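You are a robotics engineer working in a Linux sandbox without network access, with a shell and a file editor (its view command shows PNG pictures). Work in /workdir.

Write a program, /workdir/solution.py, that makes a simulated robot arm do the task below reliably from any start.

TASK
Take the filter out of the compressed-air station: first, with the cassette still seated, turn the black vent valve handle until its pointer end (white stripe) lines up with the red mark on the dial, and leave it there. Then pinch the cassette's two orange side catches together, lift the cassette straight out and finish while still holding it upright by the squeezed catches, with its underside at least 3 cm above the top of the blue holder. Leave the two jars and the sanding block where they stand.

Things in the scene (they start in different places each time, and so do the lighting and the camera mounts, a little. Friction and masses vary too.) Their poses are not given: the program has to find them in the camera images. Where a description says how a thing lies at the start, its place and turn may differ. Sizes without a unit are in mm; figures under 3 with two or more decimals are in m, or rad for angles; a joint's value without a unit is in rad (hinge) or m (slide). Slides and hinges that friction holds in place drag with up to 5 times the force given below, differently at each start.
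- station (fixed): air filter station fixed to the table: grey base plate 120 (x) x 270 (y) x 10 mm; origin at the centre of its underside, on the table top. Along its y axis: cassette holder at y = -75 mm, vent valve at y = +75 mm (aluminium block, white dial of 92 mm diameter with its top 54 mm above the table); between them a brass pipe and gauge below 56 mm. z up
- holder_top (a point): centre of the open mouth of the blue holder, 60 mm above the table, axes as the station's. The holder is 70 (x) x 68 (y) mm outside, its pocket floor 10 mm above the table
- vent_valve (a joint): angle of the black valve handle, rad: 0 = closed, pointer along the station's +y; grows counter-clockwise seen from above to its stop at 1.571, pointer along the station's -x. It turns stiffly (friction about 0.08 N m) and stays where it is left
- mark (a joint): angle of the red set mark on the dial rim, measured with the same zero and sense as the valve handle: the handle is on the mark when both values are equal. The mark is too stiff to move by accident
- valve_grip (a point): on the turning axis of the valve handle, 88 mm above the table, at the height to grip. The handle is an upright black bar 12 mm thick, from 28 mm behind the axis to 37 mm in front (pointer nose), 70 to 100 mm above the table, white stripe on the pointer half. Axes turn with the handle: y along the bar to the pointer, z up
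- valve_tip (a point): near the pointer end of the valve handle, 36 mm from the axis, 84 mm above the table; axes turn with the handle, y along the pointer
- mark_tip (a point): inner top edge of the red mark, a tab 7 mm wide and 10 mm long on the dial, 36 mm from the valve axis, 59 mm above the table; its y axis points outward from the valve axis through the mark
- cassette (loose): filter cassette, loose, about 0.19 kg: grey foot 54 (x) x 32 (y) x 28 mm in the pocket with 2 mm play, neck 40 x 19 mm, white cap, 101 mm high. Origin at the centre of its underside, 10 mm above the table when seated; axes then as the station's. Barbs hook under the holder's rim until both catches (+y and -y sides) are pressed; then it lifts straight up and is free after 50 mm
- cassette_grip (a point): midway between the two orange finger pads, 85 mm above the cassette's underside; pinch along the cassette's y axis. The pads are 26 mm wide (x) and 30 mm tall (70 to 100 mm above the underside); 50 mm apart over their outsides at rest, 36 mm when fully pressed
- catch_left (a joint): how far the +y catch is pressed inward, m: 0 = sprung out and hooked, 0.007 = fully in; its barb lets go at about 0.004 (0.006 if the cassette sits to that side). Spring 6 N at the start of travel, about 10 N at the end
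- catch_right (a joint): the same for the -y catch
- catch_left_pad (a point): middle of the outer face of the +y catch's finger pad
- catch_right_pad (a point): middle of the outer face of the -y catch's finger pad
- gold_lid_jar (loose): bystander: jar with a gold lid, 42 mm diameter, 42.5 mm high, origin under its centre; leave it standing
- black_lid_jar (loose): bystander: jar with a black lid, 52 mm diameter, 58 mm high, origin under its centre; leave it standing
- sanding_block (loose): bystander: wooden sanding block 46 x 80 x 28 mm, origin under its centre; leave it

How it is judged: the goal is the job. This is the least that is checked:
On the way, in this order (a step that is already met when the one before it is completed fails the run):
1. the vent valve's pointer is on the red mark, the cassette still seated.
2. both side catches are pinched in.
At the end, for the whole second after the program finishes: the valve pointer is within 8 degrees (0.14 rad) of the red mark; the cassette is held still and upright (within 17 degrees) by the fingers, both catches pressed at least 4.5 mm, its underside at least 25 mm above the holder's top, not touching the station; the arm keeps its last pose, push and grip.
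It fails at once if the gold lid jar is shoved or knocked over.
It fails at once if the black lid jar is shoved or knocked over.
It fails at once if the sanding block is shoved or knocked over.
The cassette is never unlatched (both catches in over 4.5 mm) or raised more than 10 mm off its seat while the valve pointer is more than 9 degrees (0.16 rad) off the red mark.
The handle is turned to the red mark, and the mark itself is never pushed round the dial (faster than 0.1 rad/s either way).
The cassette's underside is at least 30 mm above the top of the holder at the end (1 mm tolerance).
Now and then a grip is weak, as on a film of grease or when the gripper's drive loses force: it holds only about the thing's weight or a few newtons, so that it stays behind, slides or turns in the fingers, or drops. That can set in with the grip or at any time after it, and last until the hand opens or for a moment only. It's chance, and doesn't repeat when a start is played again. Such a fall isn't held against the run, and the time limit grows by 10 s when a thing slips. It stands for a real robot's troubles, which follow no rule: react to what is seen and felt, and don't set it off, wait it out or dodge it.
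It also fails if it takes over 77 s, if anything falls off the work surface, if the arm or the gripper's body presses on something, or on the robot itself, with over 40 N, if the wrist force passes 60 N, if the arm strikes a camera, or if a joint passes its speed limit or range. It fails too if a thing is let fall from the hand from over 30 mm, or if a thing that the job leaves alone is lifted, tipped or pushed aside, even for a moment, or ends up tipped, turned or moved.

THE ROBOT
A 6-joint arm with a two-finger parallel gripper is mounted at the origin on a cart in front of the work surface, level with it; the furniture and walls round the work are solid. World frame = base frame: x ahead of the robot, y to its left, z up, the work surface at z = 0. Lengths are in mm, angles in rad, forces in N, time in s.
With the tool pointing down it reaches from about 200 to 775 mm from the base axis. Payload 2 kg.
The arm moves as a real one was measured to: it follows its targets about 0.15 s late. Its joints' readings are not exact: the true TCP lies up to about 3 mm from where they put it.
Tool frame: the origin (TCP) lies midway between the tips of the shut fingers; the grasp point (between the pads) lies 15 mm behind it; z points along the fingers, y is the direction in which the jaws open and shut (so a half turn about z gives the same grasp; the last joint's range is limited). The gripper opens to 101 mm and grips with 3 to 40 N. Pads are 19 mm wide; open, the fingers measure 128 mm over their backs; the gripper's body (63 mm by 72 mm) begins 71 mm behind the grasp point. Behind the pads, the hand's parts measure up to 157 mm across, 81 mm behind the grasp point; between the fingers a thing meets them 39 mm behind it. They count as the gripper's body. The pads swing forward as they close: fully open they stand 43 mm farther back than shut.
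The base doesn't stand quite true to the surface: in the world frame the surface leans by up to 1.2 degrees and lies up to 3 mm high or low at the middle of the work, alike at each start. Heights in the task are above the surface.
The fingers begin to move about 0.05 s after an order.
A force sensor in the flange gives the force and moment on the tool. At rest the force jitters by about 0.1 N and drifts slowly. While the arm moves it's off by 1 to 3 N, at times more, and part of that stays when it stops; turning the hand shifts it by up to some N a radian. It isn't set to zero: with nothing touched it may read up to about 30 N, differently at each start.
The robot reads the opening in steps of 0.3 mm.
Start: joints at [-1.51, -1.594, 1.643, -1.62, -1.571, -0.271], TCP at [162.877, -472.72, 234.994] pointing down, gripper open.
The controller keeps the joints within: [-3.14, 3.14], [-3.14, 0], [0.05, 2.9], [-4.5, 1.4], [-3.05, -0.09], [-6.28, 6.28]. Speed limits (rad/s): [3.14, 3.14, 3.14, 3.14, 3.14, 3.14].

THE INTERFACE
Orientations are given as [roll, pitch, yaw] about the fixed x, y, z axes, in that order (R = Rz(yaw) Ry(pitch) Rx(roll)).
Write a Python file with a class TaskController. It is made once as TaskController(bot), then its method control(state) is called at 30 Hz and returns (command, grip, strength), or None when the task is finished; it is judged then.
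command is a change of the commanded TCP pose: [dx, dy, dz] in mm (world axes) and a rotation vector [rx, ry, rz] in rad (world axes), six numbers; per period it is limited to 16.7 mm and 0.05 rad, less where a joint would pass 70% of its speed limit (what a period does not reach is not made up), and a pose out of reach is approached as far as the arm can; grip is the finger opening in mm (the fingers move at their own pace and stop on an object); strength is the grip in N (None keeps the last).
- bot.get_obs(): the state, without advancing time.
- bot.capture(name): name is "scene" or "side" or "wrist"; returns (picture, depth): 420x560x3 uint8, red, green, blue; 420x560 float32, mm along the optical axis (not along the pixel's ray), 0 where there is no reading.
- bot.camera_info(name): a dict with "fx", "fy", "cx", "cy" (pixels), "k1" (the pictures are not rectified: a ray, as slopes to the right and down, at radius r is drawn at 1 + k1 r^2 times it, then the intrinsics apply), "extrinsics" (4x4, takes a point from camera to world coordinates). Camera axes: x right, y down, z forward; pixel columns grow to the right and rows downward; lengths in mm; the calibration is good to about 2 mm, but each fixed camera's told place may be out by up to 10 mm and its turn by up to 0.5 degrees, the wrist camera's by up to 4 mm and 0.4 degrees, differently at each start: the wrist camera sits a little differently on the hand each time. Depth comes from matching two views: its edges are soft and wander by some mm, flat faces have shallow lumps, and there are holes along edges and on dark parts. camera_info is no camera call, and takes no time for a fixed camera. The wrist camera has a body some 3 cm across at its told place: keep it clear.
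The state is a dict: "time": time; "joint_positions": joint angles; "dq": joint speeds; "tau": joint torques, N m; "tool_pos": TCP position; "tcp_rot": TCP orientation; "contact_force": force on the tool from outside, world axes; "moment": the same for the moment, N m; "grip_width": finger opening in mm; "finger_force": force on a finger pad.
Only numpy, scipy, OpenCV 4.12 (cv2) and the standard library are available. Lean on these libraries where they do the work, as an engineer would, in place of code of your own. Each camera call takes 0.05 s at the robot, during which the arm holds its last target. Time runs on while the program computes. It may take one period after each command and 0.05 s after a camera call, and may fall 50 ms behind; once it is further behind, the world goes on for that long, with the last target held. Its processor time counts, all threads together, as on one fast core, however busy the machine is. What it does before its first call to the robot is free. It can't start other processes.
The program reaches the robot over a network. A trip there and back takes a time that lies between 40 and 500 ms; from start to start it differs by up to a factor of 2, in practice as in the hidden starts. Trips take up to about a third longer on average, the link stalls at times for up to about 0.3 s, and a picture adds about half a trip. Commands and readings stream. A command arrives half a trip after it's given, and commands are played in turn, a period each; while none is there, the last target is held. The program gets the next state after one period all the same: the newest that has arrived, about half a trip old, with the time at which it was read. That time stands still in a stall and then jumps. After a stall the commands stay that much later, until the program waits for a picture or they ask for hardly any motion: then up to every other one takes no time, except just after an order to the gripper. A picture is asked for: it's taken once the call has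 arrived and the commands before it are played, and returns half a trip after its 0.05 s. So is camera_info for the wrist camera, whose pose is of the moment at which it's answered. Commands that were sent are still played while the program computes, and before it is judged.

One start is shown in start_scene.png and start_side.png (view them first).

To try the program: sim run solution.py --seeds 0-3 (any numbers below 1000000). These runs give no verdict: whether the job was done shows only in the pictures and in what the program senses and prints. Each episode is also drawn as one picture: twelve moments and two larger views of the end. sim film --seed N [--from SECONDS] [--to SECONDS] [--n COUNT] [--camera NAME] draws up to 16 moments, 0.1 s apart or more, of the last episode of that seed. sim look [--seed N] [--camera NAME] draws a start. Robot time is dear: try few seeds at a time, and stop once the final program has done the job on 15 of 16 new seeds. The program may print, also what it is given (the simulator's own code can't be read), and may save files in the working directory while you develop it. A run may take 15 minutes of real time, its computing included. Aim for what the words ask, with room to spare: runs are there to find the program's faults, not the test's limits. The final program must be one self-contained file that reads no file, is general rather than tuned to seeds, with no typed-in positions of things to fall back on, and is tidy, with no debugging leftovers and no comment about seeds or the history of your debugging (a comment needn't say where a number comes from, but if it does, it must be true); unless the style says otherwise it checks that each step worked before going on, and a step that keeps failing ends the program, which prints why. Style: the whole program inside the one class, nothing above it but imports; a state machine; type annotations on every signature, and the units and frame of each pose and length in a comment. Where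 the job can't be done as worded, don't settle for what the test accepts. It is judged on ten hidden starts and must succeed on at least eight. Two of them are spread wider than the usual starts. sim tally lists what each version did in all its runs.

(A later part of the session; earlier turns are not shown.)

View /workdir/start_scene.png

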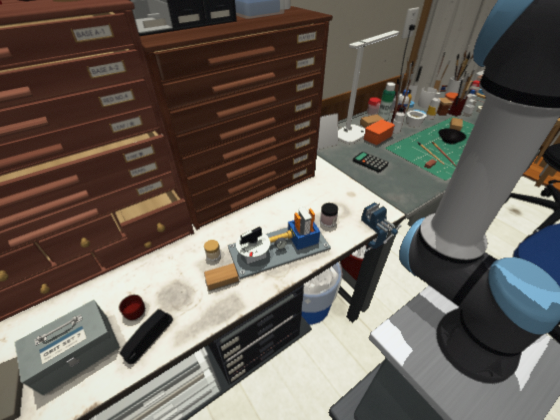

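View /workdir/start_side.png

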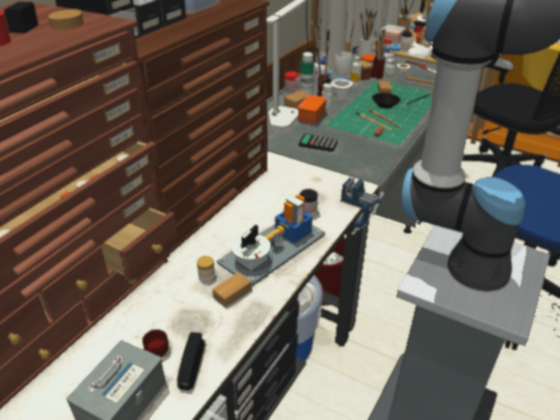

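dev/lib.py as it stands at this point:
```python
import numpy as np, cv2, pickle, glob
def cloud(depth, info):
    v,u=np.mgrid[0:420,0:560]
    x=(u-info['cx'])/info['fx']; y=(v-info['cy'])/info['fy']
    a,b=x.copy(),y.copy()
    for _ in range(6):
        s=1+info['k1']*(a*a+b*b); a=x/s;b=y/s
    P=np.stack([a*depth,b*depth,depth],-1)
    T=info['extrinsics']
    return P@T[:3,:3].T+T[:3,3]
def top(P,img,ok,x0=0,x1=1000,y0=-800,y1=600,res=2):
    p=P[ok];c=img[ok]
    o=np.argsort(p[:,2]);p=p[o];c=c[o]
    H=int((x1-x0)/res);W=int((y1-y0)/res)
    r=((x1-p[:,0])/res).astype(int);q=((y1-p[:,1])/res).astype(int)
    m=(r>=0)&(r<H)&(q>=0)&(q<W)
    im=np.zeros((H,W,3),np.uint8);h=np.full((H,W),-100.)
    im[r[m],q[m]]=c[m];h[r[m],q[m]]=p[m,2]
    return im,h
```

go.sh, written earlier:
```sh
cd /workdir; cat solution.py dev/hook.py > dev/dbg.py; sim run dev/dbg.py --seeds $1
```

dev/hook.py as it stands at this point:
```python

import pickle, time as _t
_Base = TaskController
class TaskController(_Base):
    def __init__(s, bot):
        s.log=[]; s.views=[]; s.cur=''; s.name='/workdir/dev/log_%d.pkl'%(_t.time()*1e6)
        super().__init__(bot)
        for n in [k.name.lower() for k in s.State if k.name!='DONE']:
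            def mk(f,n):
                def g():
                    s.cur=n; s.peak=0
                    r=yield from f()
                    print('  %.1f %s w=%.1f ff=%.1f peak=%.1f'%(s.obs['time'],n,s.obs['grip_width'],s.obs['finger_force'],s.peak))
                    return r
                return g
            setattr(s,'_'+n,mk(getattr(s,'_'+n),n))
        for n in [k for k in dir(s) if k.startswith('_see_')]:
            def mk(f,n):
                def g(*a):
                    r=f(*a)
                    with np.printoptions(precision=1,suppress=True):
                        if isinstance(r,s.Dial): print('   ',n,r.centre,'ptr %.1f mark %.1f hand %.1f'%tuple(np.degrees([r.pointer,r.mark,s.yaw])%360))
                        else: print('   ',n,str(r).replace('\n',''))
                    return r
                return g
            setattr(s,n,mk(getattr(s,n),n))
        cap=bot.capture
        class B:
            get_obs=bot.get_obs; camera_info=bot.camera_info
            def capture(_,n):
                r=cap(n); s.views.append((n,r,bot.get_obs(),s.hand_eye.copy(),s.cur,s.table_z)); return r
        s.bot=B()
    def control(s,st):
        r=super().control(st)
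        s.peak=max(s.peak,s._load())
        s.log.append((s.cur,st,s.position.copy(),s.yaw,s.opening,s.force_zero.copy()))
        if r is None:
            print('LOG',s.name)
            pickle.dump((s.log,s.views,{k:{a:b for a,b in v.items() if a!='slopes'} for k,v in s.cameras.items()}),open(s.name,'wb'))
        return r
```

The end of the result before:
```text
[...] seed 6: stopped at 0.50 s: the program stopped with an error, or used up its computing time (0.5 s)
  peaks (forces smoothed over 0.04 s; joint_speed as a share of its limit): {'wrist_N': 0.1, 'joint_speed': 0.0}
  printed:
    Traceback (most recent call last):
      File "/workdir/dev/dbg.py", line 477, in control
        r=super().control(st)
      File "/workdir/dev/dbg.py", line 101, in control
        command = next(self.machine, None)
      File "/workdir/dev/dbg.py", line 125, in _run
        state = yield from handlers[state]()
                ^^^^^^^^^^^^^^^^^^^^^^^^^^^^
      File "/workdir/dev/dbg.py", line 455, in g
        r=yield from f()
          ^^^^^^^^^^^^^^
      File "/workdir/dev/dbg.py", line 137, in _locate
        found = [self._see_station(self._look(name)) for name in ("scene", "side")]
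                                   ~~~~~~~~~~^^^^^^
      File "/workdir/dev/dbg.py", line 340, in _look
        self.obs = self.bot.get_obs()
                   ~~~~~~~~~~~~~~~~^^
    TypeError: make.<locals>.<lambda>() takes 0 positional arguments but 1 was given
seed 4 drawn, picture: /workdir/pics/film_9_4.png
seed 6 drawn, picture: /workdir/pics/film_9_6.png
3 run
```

```bash
cd /workdir; sed -i 's/get_obs=bot.get_obs; camera_info=bot.camera_info/get_obs=staticmethod(bot.get_obs); camera_info=staticmethod(bot.camera_info)/' dev/hook.py; sh dev/go.sh 4-6
```

```text
seed 4: ran (25.25 s)
  peaks (forces smoothed over 0.04 s; joint_speed as a share of its limit): {'wrist_N': 27.74, 'joint_speed': 0.46}
  printed:
        _see_station [[476.8  98.1] [511.2 228.3]]
        _see_station [[481.7  93.6] [528.7 224.6]]
      0.8 locate w=42.9 ff=0.0 peak=0.1
        _see_dial [526.2 221.4  50.2] ptr 91.5 mark 154.1 hand 251.1
        _see_dial [527.  223.3  50.5] ptr 89.7 mark 153.0 hand 91.5
      8.6 survey w=40.1 ff=0.0 peak=5.9
      11.8 grip_handle w=10.9 ff=35.0 peak=9.5
      14.7 turn_handle w=10.9 ff=35.0 peak=4.0
        _see_dial [526.7 221.8  50.4] ptr 153.2 mark 153.3 hand 153.5
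      16.7 check_valve w=40.1 ff=0.0 peak=3.7
        _see_cap [487.4  77.9 107. ]
      18.5 find_cassette w=68.1 ff=0.0 peak=4.1
    22.0 s: the catches are not pressed in; going to PUT_BACK
      22.0 pinch w=32.3 ff=31.8 peak=31.6
    Giving up in PUT_BACK: slip
    LOG /workdir/dev/log_1799214660397455.pkl
seed 5: ran (23.52 s)
  peaks (forces smoothed over 0.04 s; joint_speed as a share of its limit): {'wrist_N': 26.8, 'joint_speed': 0.45}
  printed:
        _see_station [[534.5  19. ] [555.8 153.4]]
        _see_station [[527.8  26.5] [551.6 158.8]]
      0.7 locate w=54.7 ff=0.0 peak=0.0
        _see_dial [556.5 144.9  49.2] ptr 94.2 mark 131.0 hand 251.1
        _see_dial [560.4 151.1  49.5] ptr 93.2 mark 131.4 hand 94.2
      8.1 survey w=40.1 ff=0.0 peak=5.1
      11.2 grip_handle w=10.9 ff=35.2 peak=7.0
      13.1 turn_handle w=10.9 ff=35.2 peak=3.5
        _see_dial [559.  147.1  49.6] ptr 130.2 mark 130.7 hand 131.2
      15.0 check_valve w=40.1 ff=0.0 peak=4.7
        _see_cap [537.8  -0.9 106.3]
      16.9 find_cassette w=68.1 ff=0.0 peak=3.1
    20.3 s: the catches are not pressed in; going to PUT_BACK
      20.3 pinch w=32.3 ff=32.4 peak=37.9
    Giving up in PUT_BACK: slip
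    LOG /workdir/dev/log_1799214660361080.pkl
seed 6: ran (23.98 s, 0.05 s of it while the program computed)
  peaks (forces smoothed over 0.04 s; joint_speed as a share of its limit): {'wrist_N': 29.32, 'joint_speed': 0.49}
  printed:
        _see_station [[536.8  87. ] [545.  220.7]]
        _see_station [[526.2  90. ] [543.9 228. ]]
      0.7 locate w=53.2 ff=0.0 peak=0.2
        _see_dial [548.9 211.   56.3] ptr 97.5 mark 128.2 hand 251.1
        _see_dial [551.5 213.2  56.4] ptr 96.0 mark 128.3 hand 97.5
      8.4 survey w=40.1 ff=0.0 peak=7.4
      11.6 grip_handle w=10.6 ff=35.3 peak=7.2
      13.5 turn_handle w=10.6 ff=34.1 peak=4.7
        _see_dial [549.9 211.7  56.4] ptr 128.2 mark 128.0 hand 128.2
      15.4 check_valve w=40.1 ff=0.0 peak=10.6
        _see_cap [536.   62.6 113.1]
      17.3 find_cassette w=68.1 ff=0.0 peak=4.9
    20.8 s: the catches are not pressed in; going to PUT_BACK
      20.8 pinch w=32.0 ff=31.7 peak=41.1
    Giving up in PUT_BACK: slip
    LOG /workdir/dev/log_1799214660220822.pkl
seed 4 drawn, picture: /workdir/pics/film_12_4.png
seed 5 drawn, picture: /workdir/pics/film_12_5.png
seed 6 drawn, picture: /workdir/pics/film_12_6.png
3 run
```

```bash
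cd /workdir/dev; cat > tr.py <<'E'
import sys,pickle,numpy as np
np.set_printoptions(precision=1,suppress=True,linewidth=200)
log,views,cams=pickle.load(open(sys.argv[1],'rb'))
t0,t1,k=float(sys.argv[2]),float(sys.argv[3]),int(sys.argv[4])
for c,st,p,y,o,fz in [l for l in log if t0<=l[1]['time']<=t1][::k]:
    print('%.2f %s cmd z %.1f o %.0f | w %.1f ff %.1f'%(st['time'],c,p[2],o,st['grip_width'],st['finger_force']),'err',st['tool_pos']-p,'F',st['contact_force']-fz,'M',np.round(st['moment']*10,1),'yaw %.1f'%(np.degrees(st['tcp_rot'][2])%360))
E
python3 tr.py log_1799214660220822.pkl 18.8 22 2;python3 tr.py log_1799214660220822.pkl 10 14 3
python3 -c "
from lib import *
r=[]
for f in sorted(glob.glob('log_*')):
    log,views,c=pickle.load(open(f,'rb'))
    r.append(np.hstack([cv2.resize(v[1][0][100:330,180:440],None,fx=2,fy=2,interpolation=cv2.INTER_CUBIC) for v in views[-3:]]))
cv2.imwrite('a.png',np.vstack(r)[...,::-1])"
```

View /workdir/dev/a.png

```text
18.82 pinch cmd z 111.6 o 68 | w 68.1 ff 0.0 err [ 0.1 -0.  37.1] F [0.  0.  0.7] M [2.4 1.  2.8] yaw 174.5
18.89 pinch cmd z 104.6 o 68 | w 68.1 ff 0.0 err [ 0.1 -0.  37.8] F [ 0.  -0.5  0.7] M [2.5 0.9 2.7] yaw 174.5
18.96 pinch cmd z 98.0 o 68 | w 68.1 ff 0.0 err [ 0.1 -0.  37.6] F [-0.2 -0.4  0.5] M [2.5 0.9 3. ] yaw 174.5
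19.02 pinch cmd z 92.0 o 68 | w 68.1 ff 0.0 err [ 0.2  0.  36.4] F [-0.   0.1  0.8] M [2.5 0.9 2.9] yaw 174.5
19.09 pinch cmd z 86.9 o 68 | w 68.1 ff 0.0 err [ 0.1  0.  34.2] F [-0.1 -0.3  0.7] M [2.6 0.9 2.9] yaw 174.5
19.16 pinch cmd z 82.8 o 68 | w 68.1 ff 0.0 err [ 0.1 -0.  31.1] F [-0.3 -0.5  0.7] M [2.7 0.8 2.9] yaw 174.5
19.23 pinch cmd z 79.8 o 68 | w 68.1 ff 0.0 err [ 0.1 -0.  27. ] F [-0.5 -0.4  0.1] M [2.7 0.9 2.7] yaw 174.5
19.29 pinch cmd z 78.3 o 68 | w 68.1 ff 0.0 err [ 0.1 -0.  22. ] F [-0.2  0.   0.5] M [2.7 0.8 2.9] yaw 174.5
19.36 pinch cmd z 78.1 o 68 | w 68.1 ff 0.0 err [ 0.1 -0.  16.1] F [ 0.2 -0.6  0.7] M [2.7 0.9 2.8] yaw 174.5
19.42 pinch cmd z 78.1 o 68 | w 68.1 ff 0.0 err [ 0.  -0.  11.5] F [ 0.7 -0.6  1.1] M [2.6 0.7 2.8] yaw 174.5
19.49 pinch cmd z 78.1 o 68 | w 68.1 ff 0.0 err [-0.  -0.   6.5] F [ 0.2 -0.3  0.4] M [2.5 0.9 3. ] yaw 174.5
19.56 pinch cmd z 78.1 o 68 | w 68.1 ff 0.0 err [-0.1  0.   3.3] F [ 0.5 -0.6  0.5] M [2.5 0.9 3. ] yaw 174.5
19.62 pinch cmd z 78.1 o 68 | w 68.1 ff 0.0 err [-0.1  0.   1.4] F [ 0.4 -0.3  0.7] M [2.6 0.9 2.9] yaw 174.5
19.69 pinch cmd z 78.1 o 68 | w 68.1 ff 0.0 err [-0.1  0.   0.5] F [ 0.1 -0.4  0.8] M [2.8 0.8 2.9] yaw 174.5
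19.76 pinch cmd z 78.1 o 68 | w 68.1 ff 0.0 err [-0.  -0.   0.2] F [ 0.2 -0.7  1.1] M [2.6 0.7 2.8] yaw 174.5
19.82 pinch cmd z 78.1 o 68 | w 68.1 ff 0.0 err [0.  0.  0.1] F [ 0.4 -0.5  0.8] M [2.7 0.6 2.8] yaw 174.5
19.89 pinch cmd z 78.1 o 0 | w 68.1 ff 0.0 err [0. 0. 0.] F [-0.1 -0.   0.1] M [2.7 0.7 2.8] yaw 174.5
19.94 pinch cmd z 78.1 o 0 | w 68.1 ff 0.0 err [0. 0. 0.] F [-0.3  0.1  0.1] M [2.6 0.6 2.9] yaw 174.5
20.01 pinch cmd z 78.1 o 0 | w 68.1 ff 0.0 err [ 0. -0.  0.] F [-0.1 -0.   0.2] M [2.7 0.7 2.7] yaw 174.5
20.08 pinch cmd z 78.1 o 0 | w 68.1 ff 0.0 err [0. 0. 0.] F [-0.1  0.3  0.1] M [2.8 0.7 3. ] yaw 174.5
20.15 pinch cmd z 78.1 o 0 | w 65.9 ff 0.0 err [0. 0. 0.] F [0.1 0.5 0. ] M [2.7 0.6 2.9] yaw 174.5
20.15 pinch cmd z 78.1 o 0 | w 65.9 ff 0.0 err [0. 0. 0.] F [0.1 0.5 0. ] M [2.7 0.6 2.9] yaw 174.5
20.15 pinch cmd z 78.1 o 0 | w 65.9 ff 0.0 err [0. 0. 0.] F [0.1 0.5 0. ] M [2.7 0.6 2.9] yaw 174.5
20.36 pinch cmd z 78.1 o 0 | w 40.4 ff 8.7 err [ 0.6 -0.   0.9] F [-3.5  0.3 15.8] M [ 4.9 10.7  3.5] yaw 174.5
20.43 pinch cmd z 78.1 o 0 | w 33.0 ff 27.9 err [1.  0.  1.4] F [-10.1   1.8  39.8] M [ 9.2 31.8  3.8] yaw 174.5
20.48 pinch cmd z 78.1 o 0 | w 32.0 ff 31.8 err [1.2 0.  1.9] F [-5.7  1.2 26.1] M [ 7.8 18.4  3.1] yaw 174.5
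20.55 pinch cmd z 78.1 o 0 | w 32.0 ff 31.7 err [1.2 0.  2. ] F [-5.8  1.2 25.9] M [ 7.7 18.3  3.1] yaw 174.5
20.62 pinch cmd z 78.1 o 0 | w 32.0 ff 31.7 err [1.2 0.  1.9] F [-5.6  1.1 25.9] M [ 7.8 18.2  3.1] yaw 174.5
20.69 pinch cmd z 78.1 o 0 | w 32.0 ff 31.7 err [1.2 0.  1.9] F [-5.5  1.1 25.9] M [ 8.  18.2  3.1] yaw 174.5
20.76 pinch cmd z 78.1 o 0 | w 32.0 ff 31.7 err [ 1.2 -0.   1.9] F [-5.9  1.3 26. ] M [ 7.9 18.2  3.1] yaw 174.5
20.82 put_back cmd z 78.1 o 0 | w 32.0 ff 31.7 err [1.2 0.  1.9] F [-5.6  1.2 26. ] M [ 7.9 18.2  3.2] yaw 174.5
20.88 put_back cmd z 78.1 o 0 | w 32.0 ff 31.7 err [1.2 0.  1.9] F [-5.7  1.1 25.9] M [ 7.8 18.2  3.2] yaw 174.5
20.96 put_back cmd z 78.1 o 0 | w 32.0 ff 31.7 err [1.2 0.  1.9] F [-5.7  1.1 26.2] M [ 7.9 18.2  3.2] yaw 174.5
21.02 put_back cmd z 78.1 o 0 | w 32.0 ff 31.7 err [ 1.3 -0.   2. ] F [-5.9  1.3 25.8] M [ 8.  18.2  3.2] yaw 174.5
21.09 put_back cmd z 78.1 o 0 | w 32.0 ff 31.7 err [ 1.2 -0.   1.9] F [-5.6  1.3 26. ] M [ 7.9 18.2  3.1] yaw 174.5
21.16 put_back cmd z 78.1 o 0 | w 32.0 ff 31.7 err [1.2 0.  1.9] F [-5.8  1.4 25.8] M [ 8.  18.2  3.1] yaw 174.5
21.23 put_back cmd z 78.1 o 0 | w 32.0 ff 31.7 err [1.3 0.1 2. ] F [-5.6  1.3 25.9] M [ 7.9 18.2  3.3] yaw 174.5
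21.29 put_back cmd z 78.1 o 0 | w 32.0 ff 31.7 err [ 1.2 -0.   1.9] F [-5.6  1.2 25.7] M [ 7.9 18.2  3. ] yaw 174.5
21.35 put_back cmd z 78.1 o 0 | w 32.0 ff 31.7 err [1.3 0.  2. ] F [-5.9  1.2 25.9] M [ 7.9 18.2  3.1] yaw 174.5
21.43 put_back cmd z 78.1 o 0 | w 32.0 ff 31.7 err [1.2 0.  1.9] F [-5.6  1.3 25.8] M [ 7.9 18.3  3.1] yaw 174.5
21.49 put_back cmd z 78.1 o 0 | w 32.0 ff 31.7 err [1.2 0.  1.9] F [-5.6  1.1 25.7] M [ 7.9 18.2  3.1] yaw 174.5
21.55 put_back cmd z 78.1 o 0 | w 32.0 ff 31.7 err [1.2 0.  1.9] F [-5.5  1.3 25.9] M [ 7.9 18.2  3. ] yaw 174.5
21.62 put_back cmd z 78.1 o 0 | w 32.0 ff 31.7 err [1.3 0.  2. ] F [-5.7  1.4 26. ] M [ 7.9 18.2  3.1] yaw 174.5
21.69 put_back cmd z 78.1 o 0 | w 32.0 ff 31.7 err [ 1.2 -0.   2. ] F [-5.8  1.2 26. ] M [ 7.9 18.2  3.2] yaw 174.5
21.74 put_back cmd z 78.1 o 0 | w 32.0 ff 31.7 err [ 1.2 -0.   2. ] F [-5.8  1.2 26. ] M [ 7.9 18.1  3.2] yaw 174.5
21.82 put_back cmd z 78.1 o 0 | w 32.0 ff 31.7 err [1.2 0.  1.9] F [-5.4  1.2 25.6] M [ 7.9 18.2  3. ] yaw 174.5
21.89 put_back cmd z 78.1 o 0 | w 32.0 ff 31.7 err [ 1.2 -0.   1.9] F [-5.7  1.  25.9] M [ 7.9 18.2  3.1] yaw 174.5
21.96 put_back cmd z 78.1 o 0 | w 32.0 ff 31.7 err [1.3 0.  2. ] F [-5.8  1.4 25.7] M [ 7.8 18.2  3. ] yaw 174.5
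10.01 grip_handle cmd z 91.8 o 40 | w 40.1 ff 0.0 err [ 0.2  0.  35.9] F [0.2 0.  0.5] M [1.6 1.7 0.7] yaw 96.0
10.11 grip_handle cmd z 85.1 o 40 | w 40.1 ff 0.0 err [ 0.1  0.  31.7] F [0.3 0.2 0.8] M [1.6 1.9 0.5] yaw 96.0
10.20 grip_handle cmd z 81.1 o 40 | w 40.1 ff 0.0 err [ 0.1  0.  26. ] F [ 0.5 -0.4  0.5] M [1.4 1.9 0.4] yaw 96.0
10.31 grip_handle cmd z 80.3 o 40 | w 40.1 ff 0.0 err [ 0.1  0.  16.5] F [ 0.2 -0.5  0.6] M [1.5 2.1 0.6] yaw 96.0
10.40 grip_handle cmd z 80.3 o 40 | w 40.1 ff 0.0 err [ 0.  -0.   9.3] F [-0.2 -0.   0.3] M [1.5 2.1 0.5] yaw 96.0
10.51 grip_handle cmd z 80.3 o 40 | w 40.1 ff 0.0 err [-0.1 -0.   3.4] F [0.3 0.5 0.2] M [1.5 2.  0.6] yaw 96.0
10.61 grip_handle cmd z 80.3 o 40 | w 40.1 ff 0.0 err [-0.1 -0.   0.9] F [ 0.1 -0.2  0.3] M [1.5 2.  0.7] yaw 96.0
10.71 grip_handle cmd z 80.3 o 40 | w 40.1 ff 0.0 err [-0.  -0.   0.2] F [ 0.1 -0.2  0.7] M [1.6 2.  0.4] yaw 96.0
10.81 grip_handle cmd z 80.3 o 0 | w 40.1 ff 0.0 err [ 0.  -0.   0.1] F [-0.2  0.1  0. ] M [1.4 2.  0.5] yaw 96.0
10.91 grip_handle cmd z 80.3 o 0 | w 40.1 ff 0.0 err [0. 0. 0.] F [-0.2 -0.1  0.2] M [1.6 2.1 0.5] yaw 96.0
11.00 grip_handle cmd z 80.3 o 0 | w 40.1 ff 0.0 err [ 0.  0. -0.] F [-0.1 -0.1  0.4] M [1.5 2.1 0.7] yaw 96.0
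11.11 grip_handle cmd z 80.3 o 0 | w 33.0 ff 0.0 err [ 0.  0. -0.] F [0.1 0.1 0.2] M [1.6 2.  0.5] yaw 96.0
11.21 grip_handle cmd z 80.3 o 0 | w 20.2 ff 0.0 err [ 0.  0. -0.] F [-0.   0.   0.1] M [1.6 2.1 0.5] yaw 96.0
11.31 grip_handle cmd z 80.3 o 0 | w 10.6 ff 35.3 err [0.2 0.  0.4] F [-2.3 -0.8  4.1] M [-1.1  9.6  4.1] yaw 96.0
11.41 grip_handle cmd z 80.3 o 0 | w 10.6 ff 35.3 err [0.1 0.  0.3] F [-1.4 -0.4  4.2] M [-0.1  5.5  4.1] yaw 96.0
11.51 grip_handle cmd z 80.3 o 0 | w 10.6 ff 35.3 err [0.2 0.  0.3] F [-1.4 -0.6  4.1] M [-0.1  5.6  4.2] yaw 96.0
11.60 grip_handle cmd z 80.3 o 0 | w 10.6 ff 35.3 err [0.2 0.  0.3] F [-1.5 -0.4  4. ] M [-0.3  5.6  4.1] yaw 96.0
11.71 turn_handle cmd z 80.3 o 0 | w 10.6 ff 35.3 err [0.2 0.  0.3] F [-1.2 -0.5  4.4] M [-0.2  5.5  4.3] yaw 96.0
11.81 turn_handle cmd z 80.3 o 0 | w 10.6 ff 35.3 err [0.2 0.  0.3] F [-1.2 -0.4  4.4] M [-0.2  5.6  4.2] yaw 96.0
11.91 turn_handle cmd z 80.3 o 0 | w 10.6 ff 35.2 err [0.2 0.  0.3] F [-1.1 -0.6  4.2] M [-0.2  5.7  4.2] yaw 96.0
12.01 turn_handle cmd z 80.3 o 0 | w 10.6 ff 34.2 err [0.2 0.  0.3] F [-1.4 -0.5  4.2] M [0.1 5.5 3.2] yaw 96.4
12.09 turn_handle cmd z 80.3 o 0 | w 10.6 ff 33.8 err [0.2 0.  0.3] F [-1.1 -0.5  3.9] M [ 0.5  5.6 -0.3] yaw 97.2
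12.20 turn_handle cmd z 80.3 o 0 | w 10.6 ff 34.0 err [0.2 0.  0.4] F [-0.9 -0.2  4. ] M [ 1.1  5.8 -3.2] yaw 99.1
12.22 turn_handle cmd z 80.3 o 0 | w 10.6 ff 34.0 err [ 0.2 -0.   0.3] F [-0.8 -0.1  4.2] M [ 1.2  5.5 -3.1] yaw 99.7
12.41 turn_handle cmd z 80.3 o 0 | w 10.6 ff 34.1 err [ 0.2 -0.   0.3] F [-0.7 -0.1  4. ] M [ 1.4  5.2 -2.6] yaw 104.9
12.51 turn_handle cmd z 80.3 o 0 | w 10.6 ff 34.1 err [0.2 0.  0.3] F [-0.1 -0.2  3.9] M [ 1.4  4.9 -2.6] yaw 106.9
12.61 turn_handle cmd z 80.3 o 0 | w 10.6 ff 34.1 err [0.2 0.  0.3] F [ 0.2 -0.9  3.8] M [ 1.3  4.8 -2.5] yaw 108.8
12.70 turn_handle cmd z 80.3 o 0 | w 10.6 ff 34.1 err [0.2 0.  0.3] F [-0.5 -0.4  3.7] M [ 1.3  4.4 -2.5] yaw 111.6
12.81 turn_handle cmd z 80.3 o 0 | w 10.6 ff 34.1 err [0.2 0.  0.3] F [-0.2 -0.3  3.6] M [ 1.5  4.3 -2.3] yaw 115.4
12.91 turn_handle cmd z 80.3 o 0 | w 10.6 ff 34.1 err [0.2 0.  0.3] F [ 0.4 -0.6  3.5] M [ 1.6  3.7 -2.1] yaw 118.8
13.01 turn_handle cmd z 80.3 o 0 | w 10.6 ff 34.1 err [0.2 0.  0.3] F [ 0.3 -0.6  3.2] M [ 1.8  3.7 -1.9] yaw 122.0
13.11 turn_handle cmd z 80.3 o 0 | w 10.6 ff 34.1 err [0.2 0.  0.3] F [ 0.9 -0.6  3.8] M [ 1.9  3.5 -1.7] yaw 124.6
13.21 turn_handle cmd z 80.3 o 0 | w 10.6 ff 34.1 err [0.2 0.  0.3] F [ 1.5 -0.4  3.4] M [ 1.9  3.3 -1.5] yaw 126.6
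13.31 turn_handle cmd z 80.3 o 0 | w 10.6 ff 34.1 err [0.2 0.  0.3] F [ 1.2 -1.   3.5] M [ 2.   3.3 -1.7] yaw 127.7
13.41 turn_handle cmd z 80.3 o 0 | w 10.6 ff 34.1 err [0.2 0.  0.3] F [ 1.  -0.8  3.4] M [ 1.9  3.2 -1.5] yaw 128.1
13.50 check_valve cmd z 80.3 o 40 | w 10.6 ff 34.1 err [0.2 0.  0.3] F [ 1.  -0.6  3.3] M [ 2.   3.3 -1.5] yaw 128.2
13.61 check_valve cmd z 80.3 o 40 | w 10.6 ff 34.1 err [0.2 0.  0.3] F [ 1.2 -0.6  3.5] M [ 1.9  3.2 -1.5] yaw 128.2
13.71 check_valve cmd z 80.3 o 40 | w 11.8 ff 11.4 err [0.2 0.  0.3] F [  1.9   1.1 -10.3] M [5.7 1.2 1.5] yaw 128.2
13.81 check_valve cmd z 80.3 o 40 | w 17.7 ff 0.0 err [0.1 0.  0.1] F [ 2.1 -0.7 -0.3] M [1.7 1.6 2.4] yaw 128.2
13.91 check_valve cmd z 80.3 o 40 | w 30.5 ff 0.0 err [ 0.  0. -0.] F [ 2.1 -0.9  0. ] M [1.7 1.5 2.2] yaw 128.2
```

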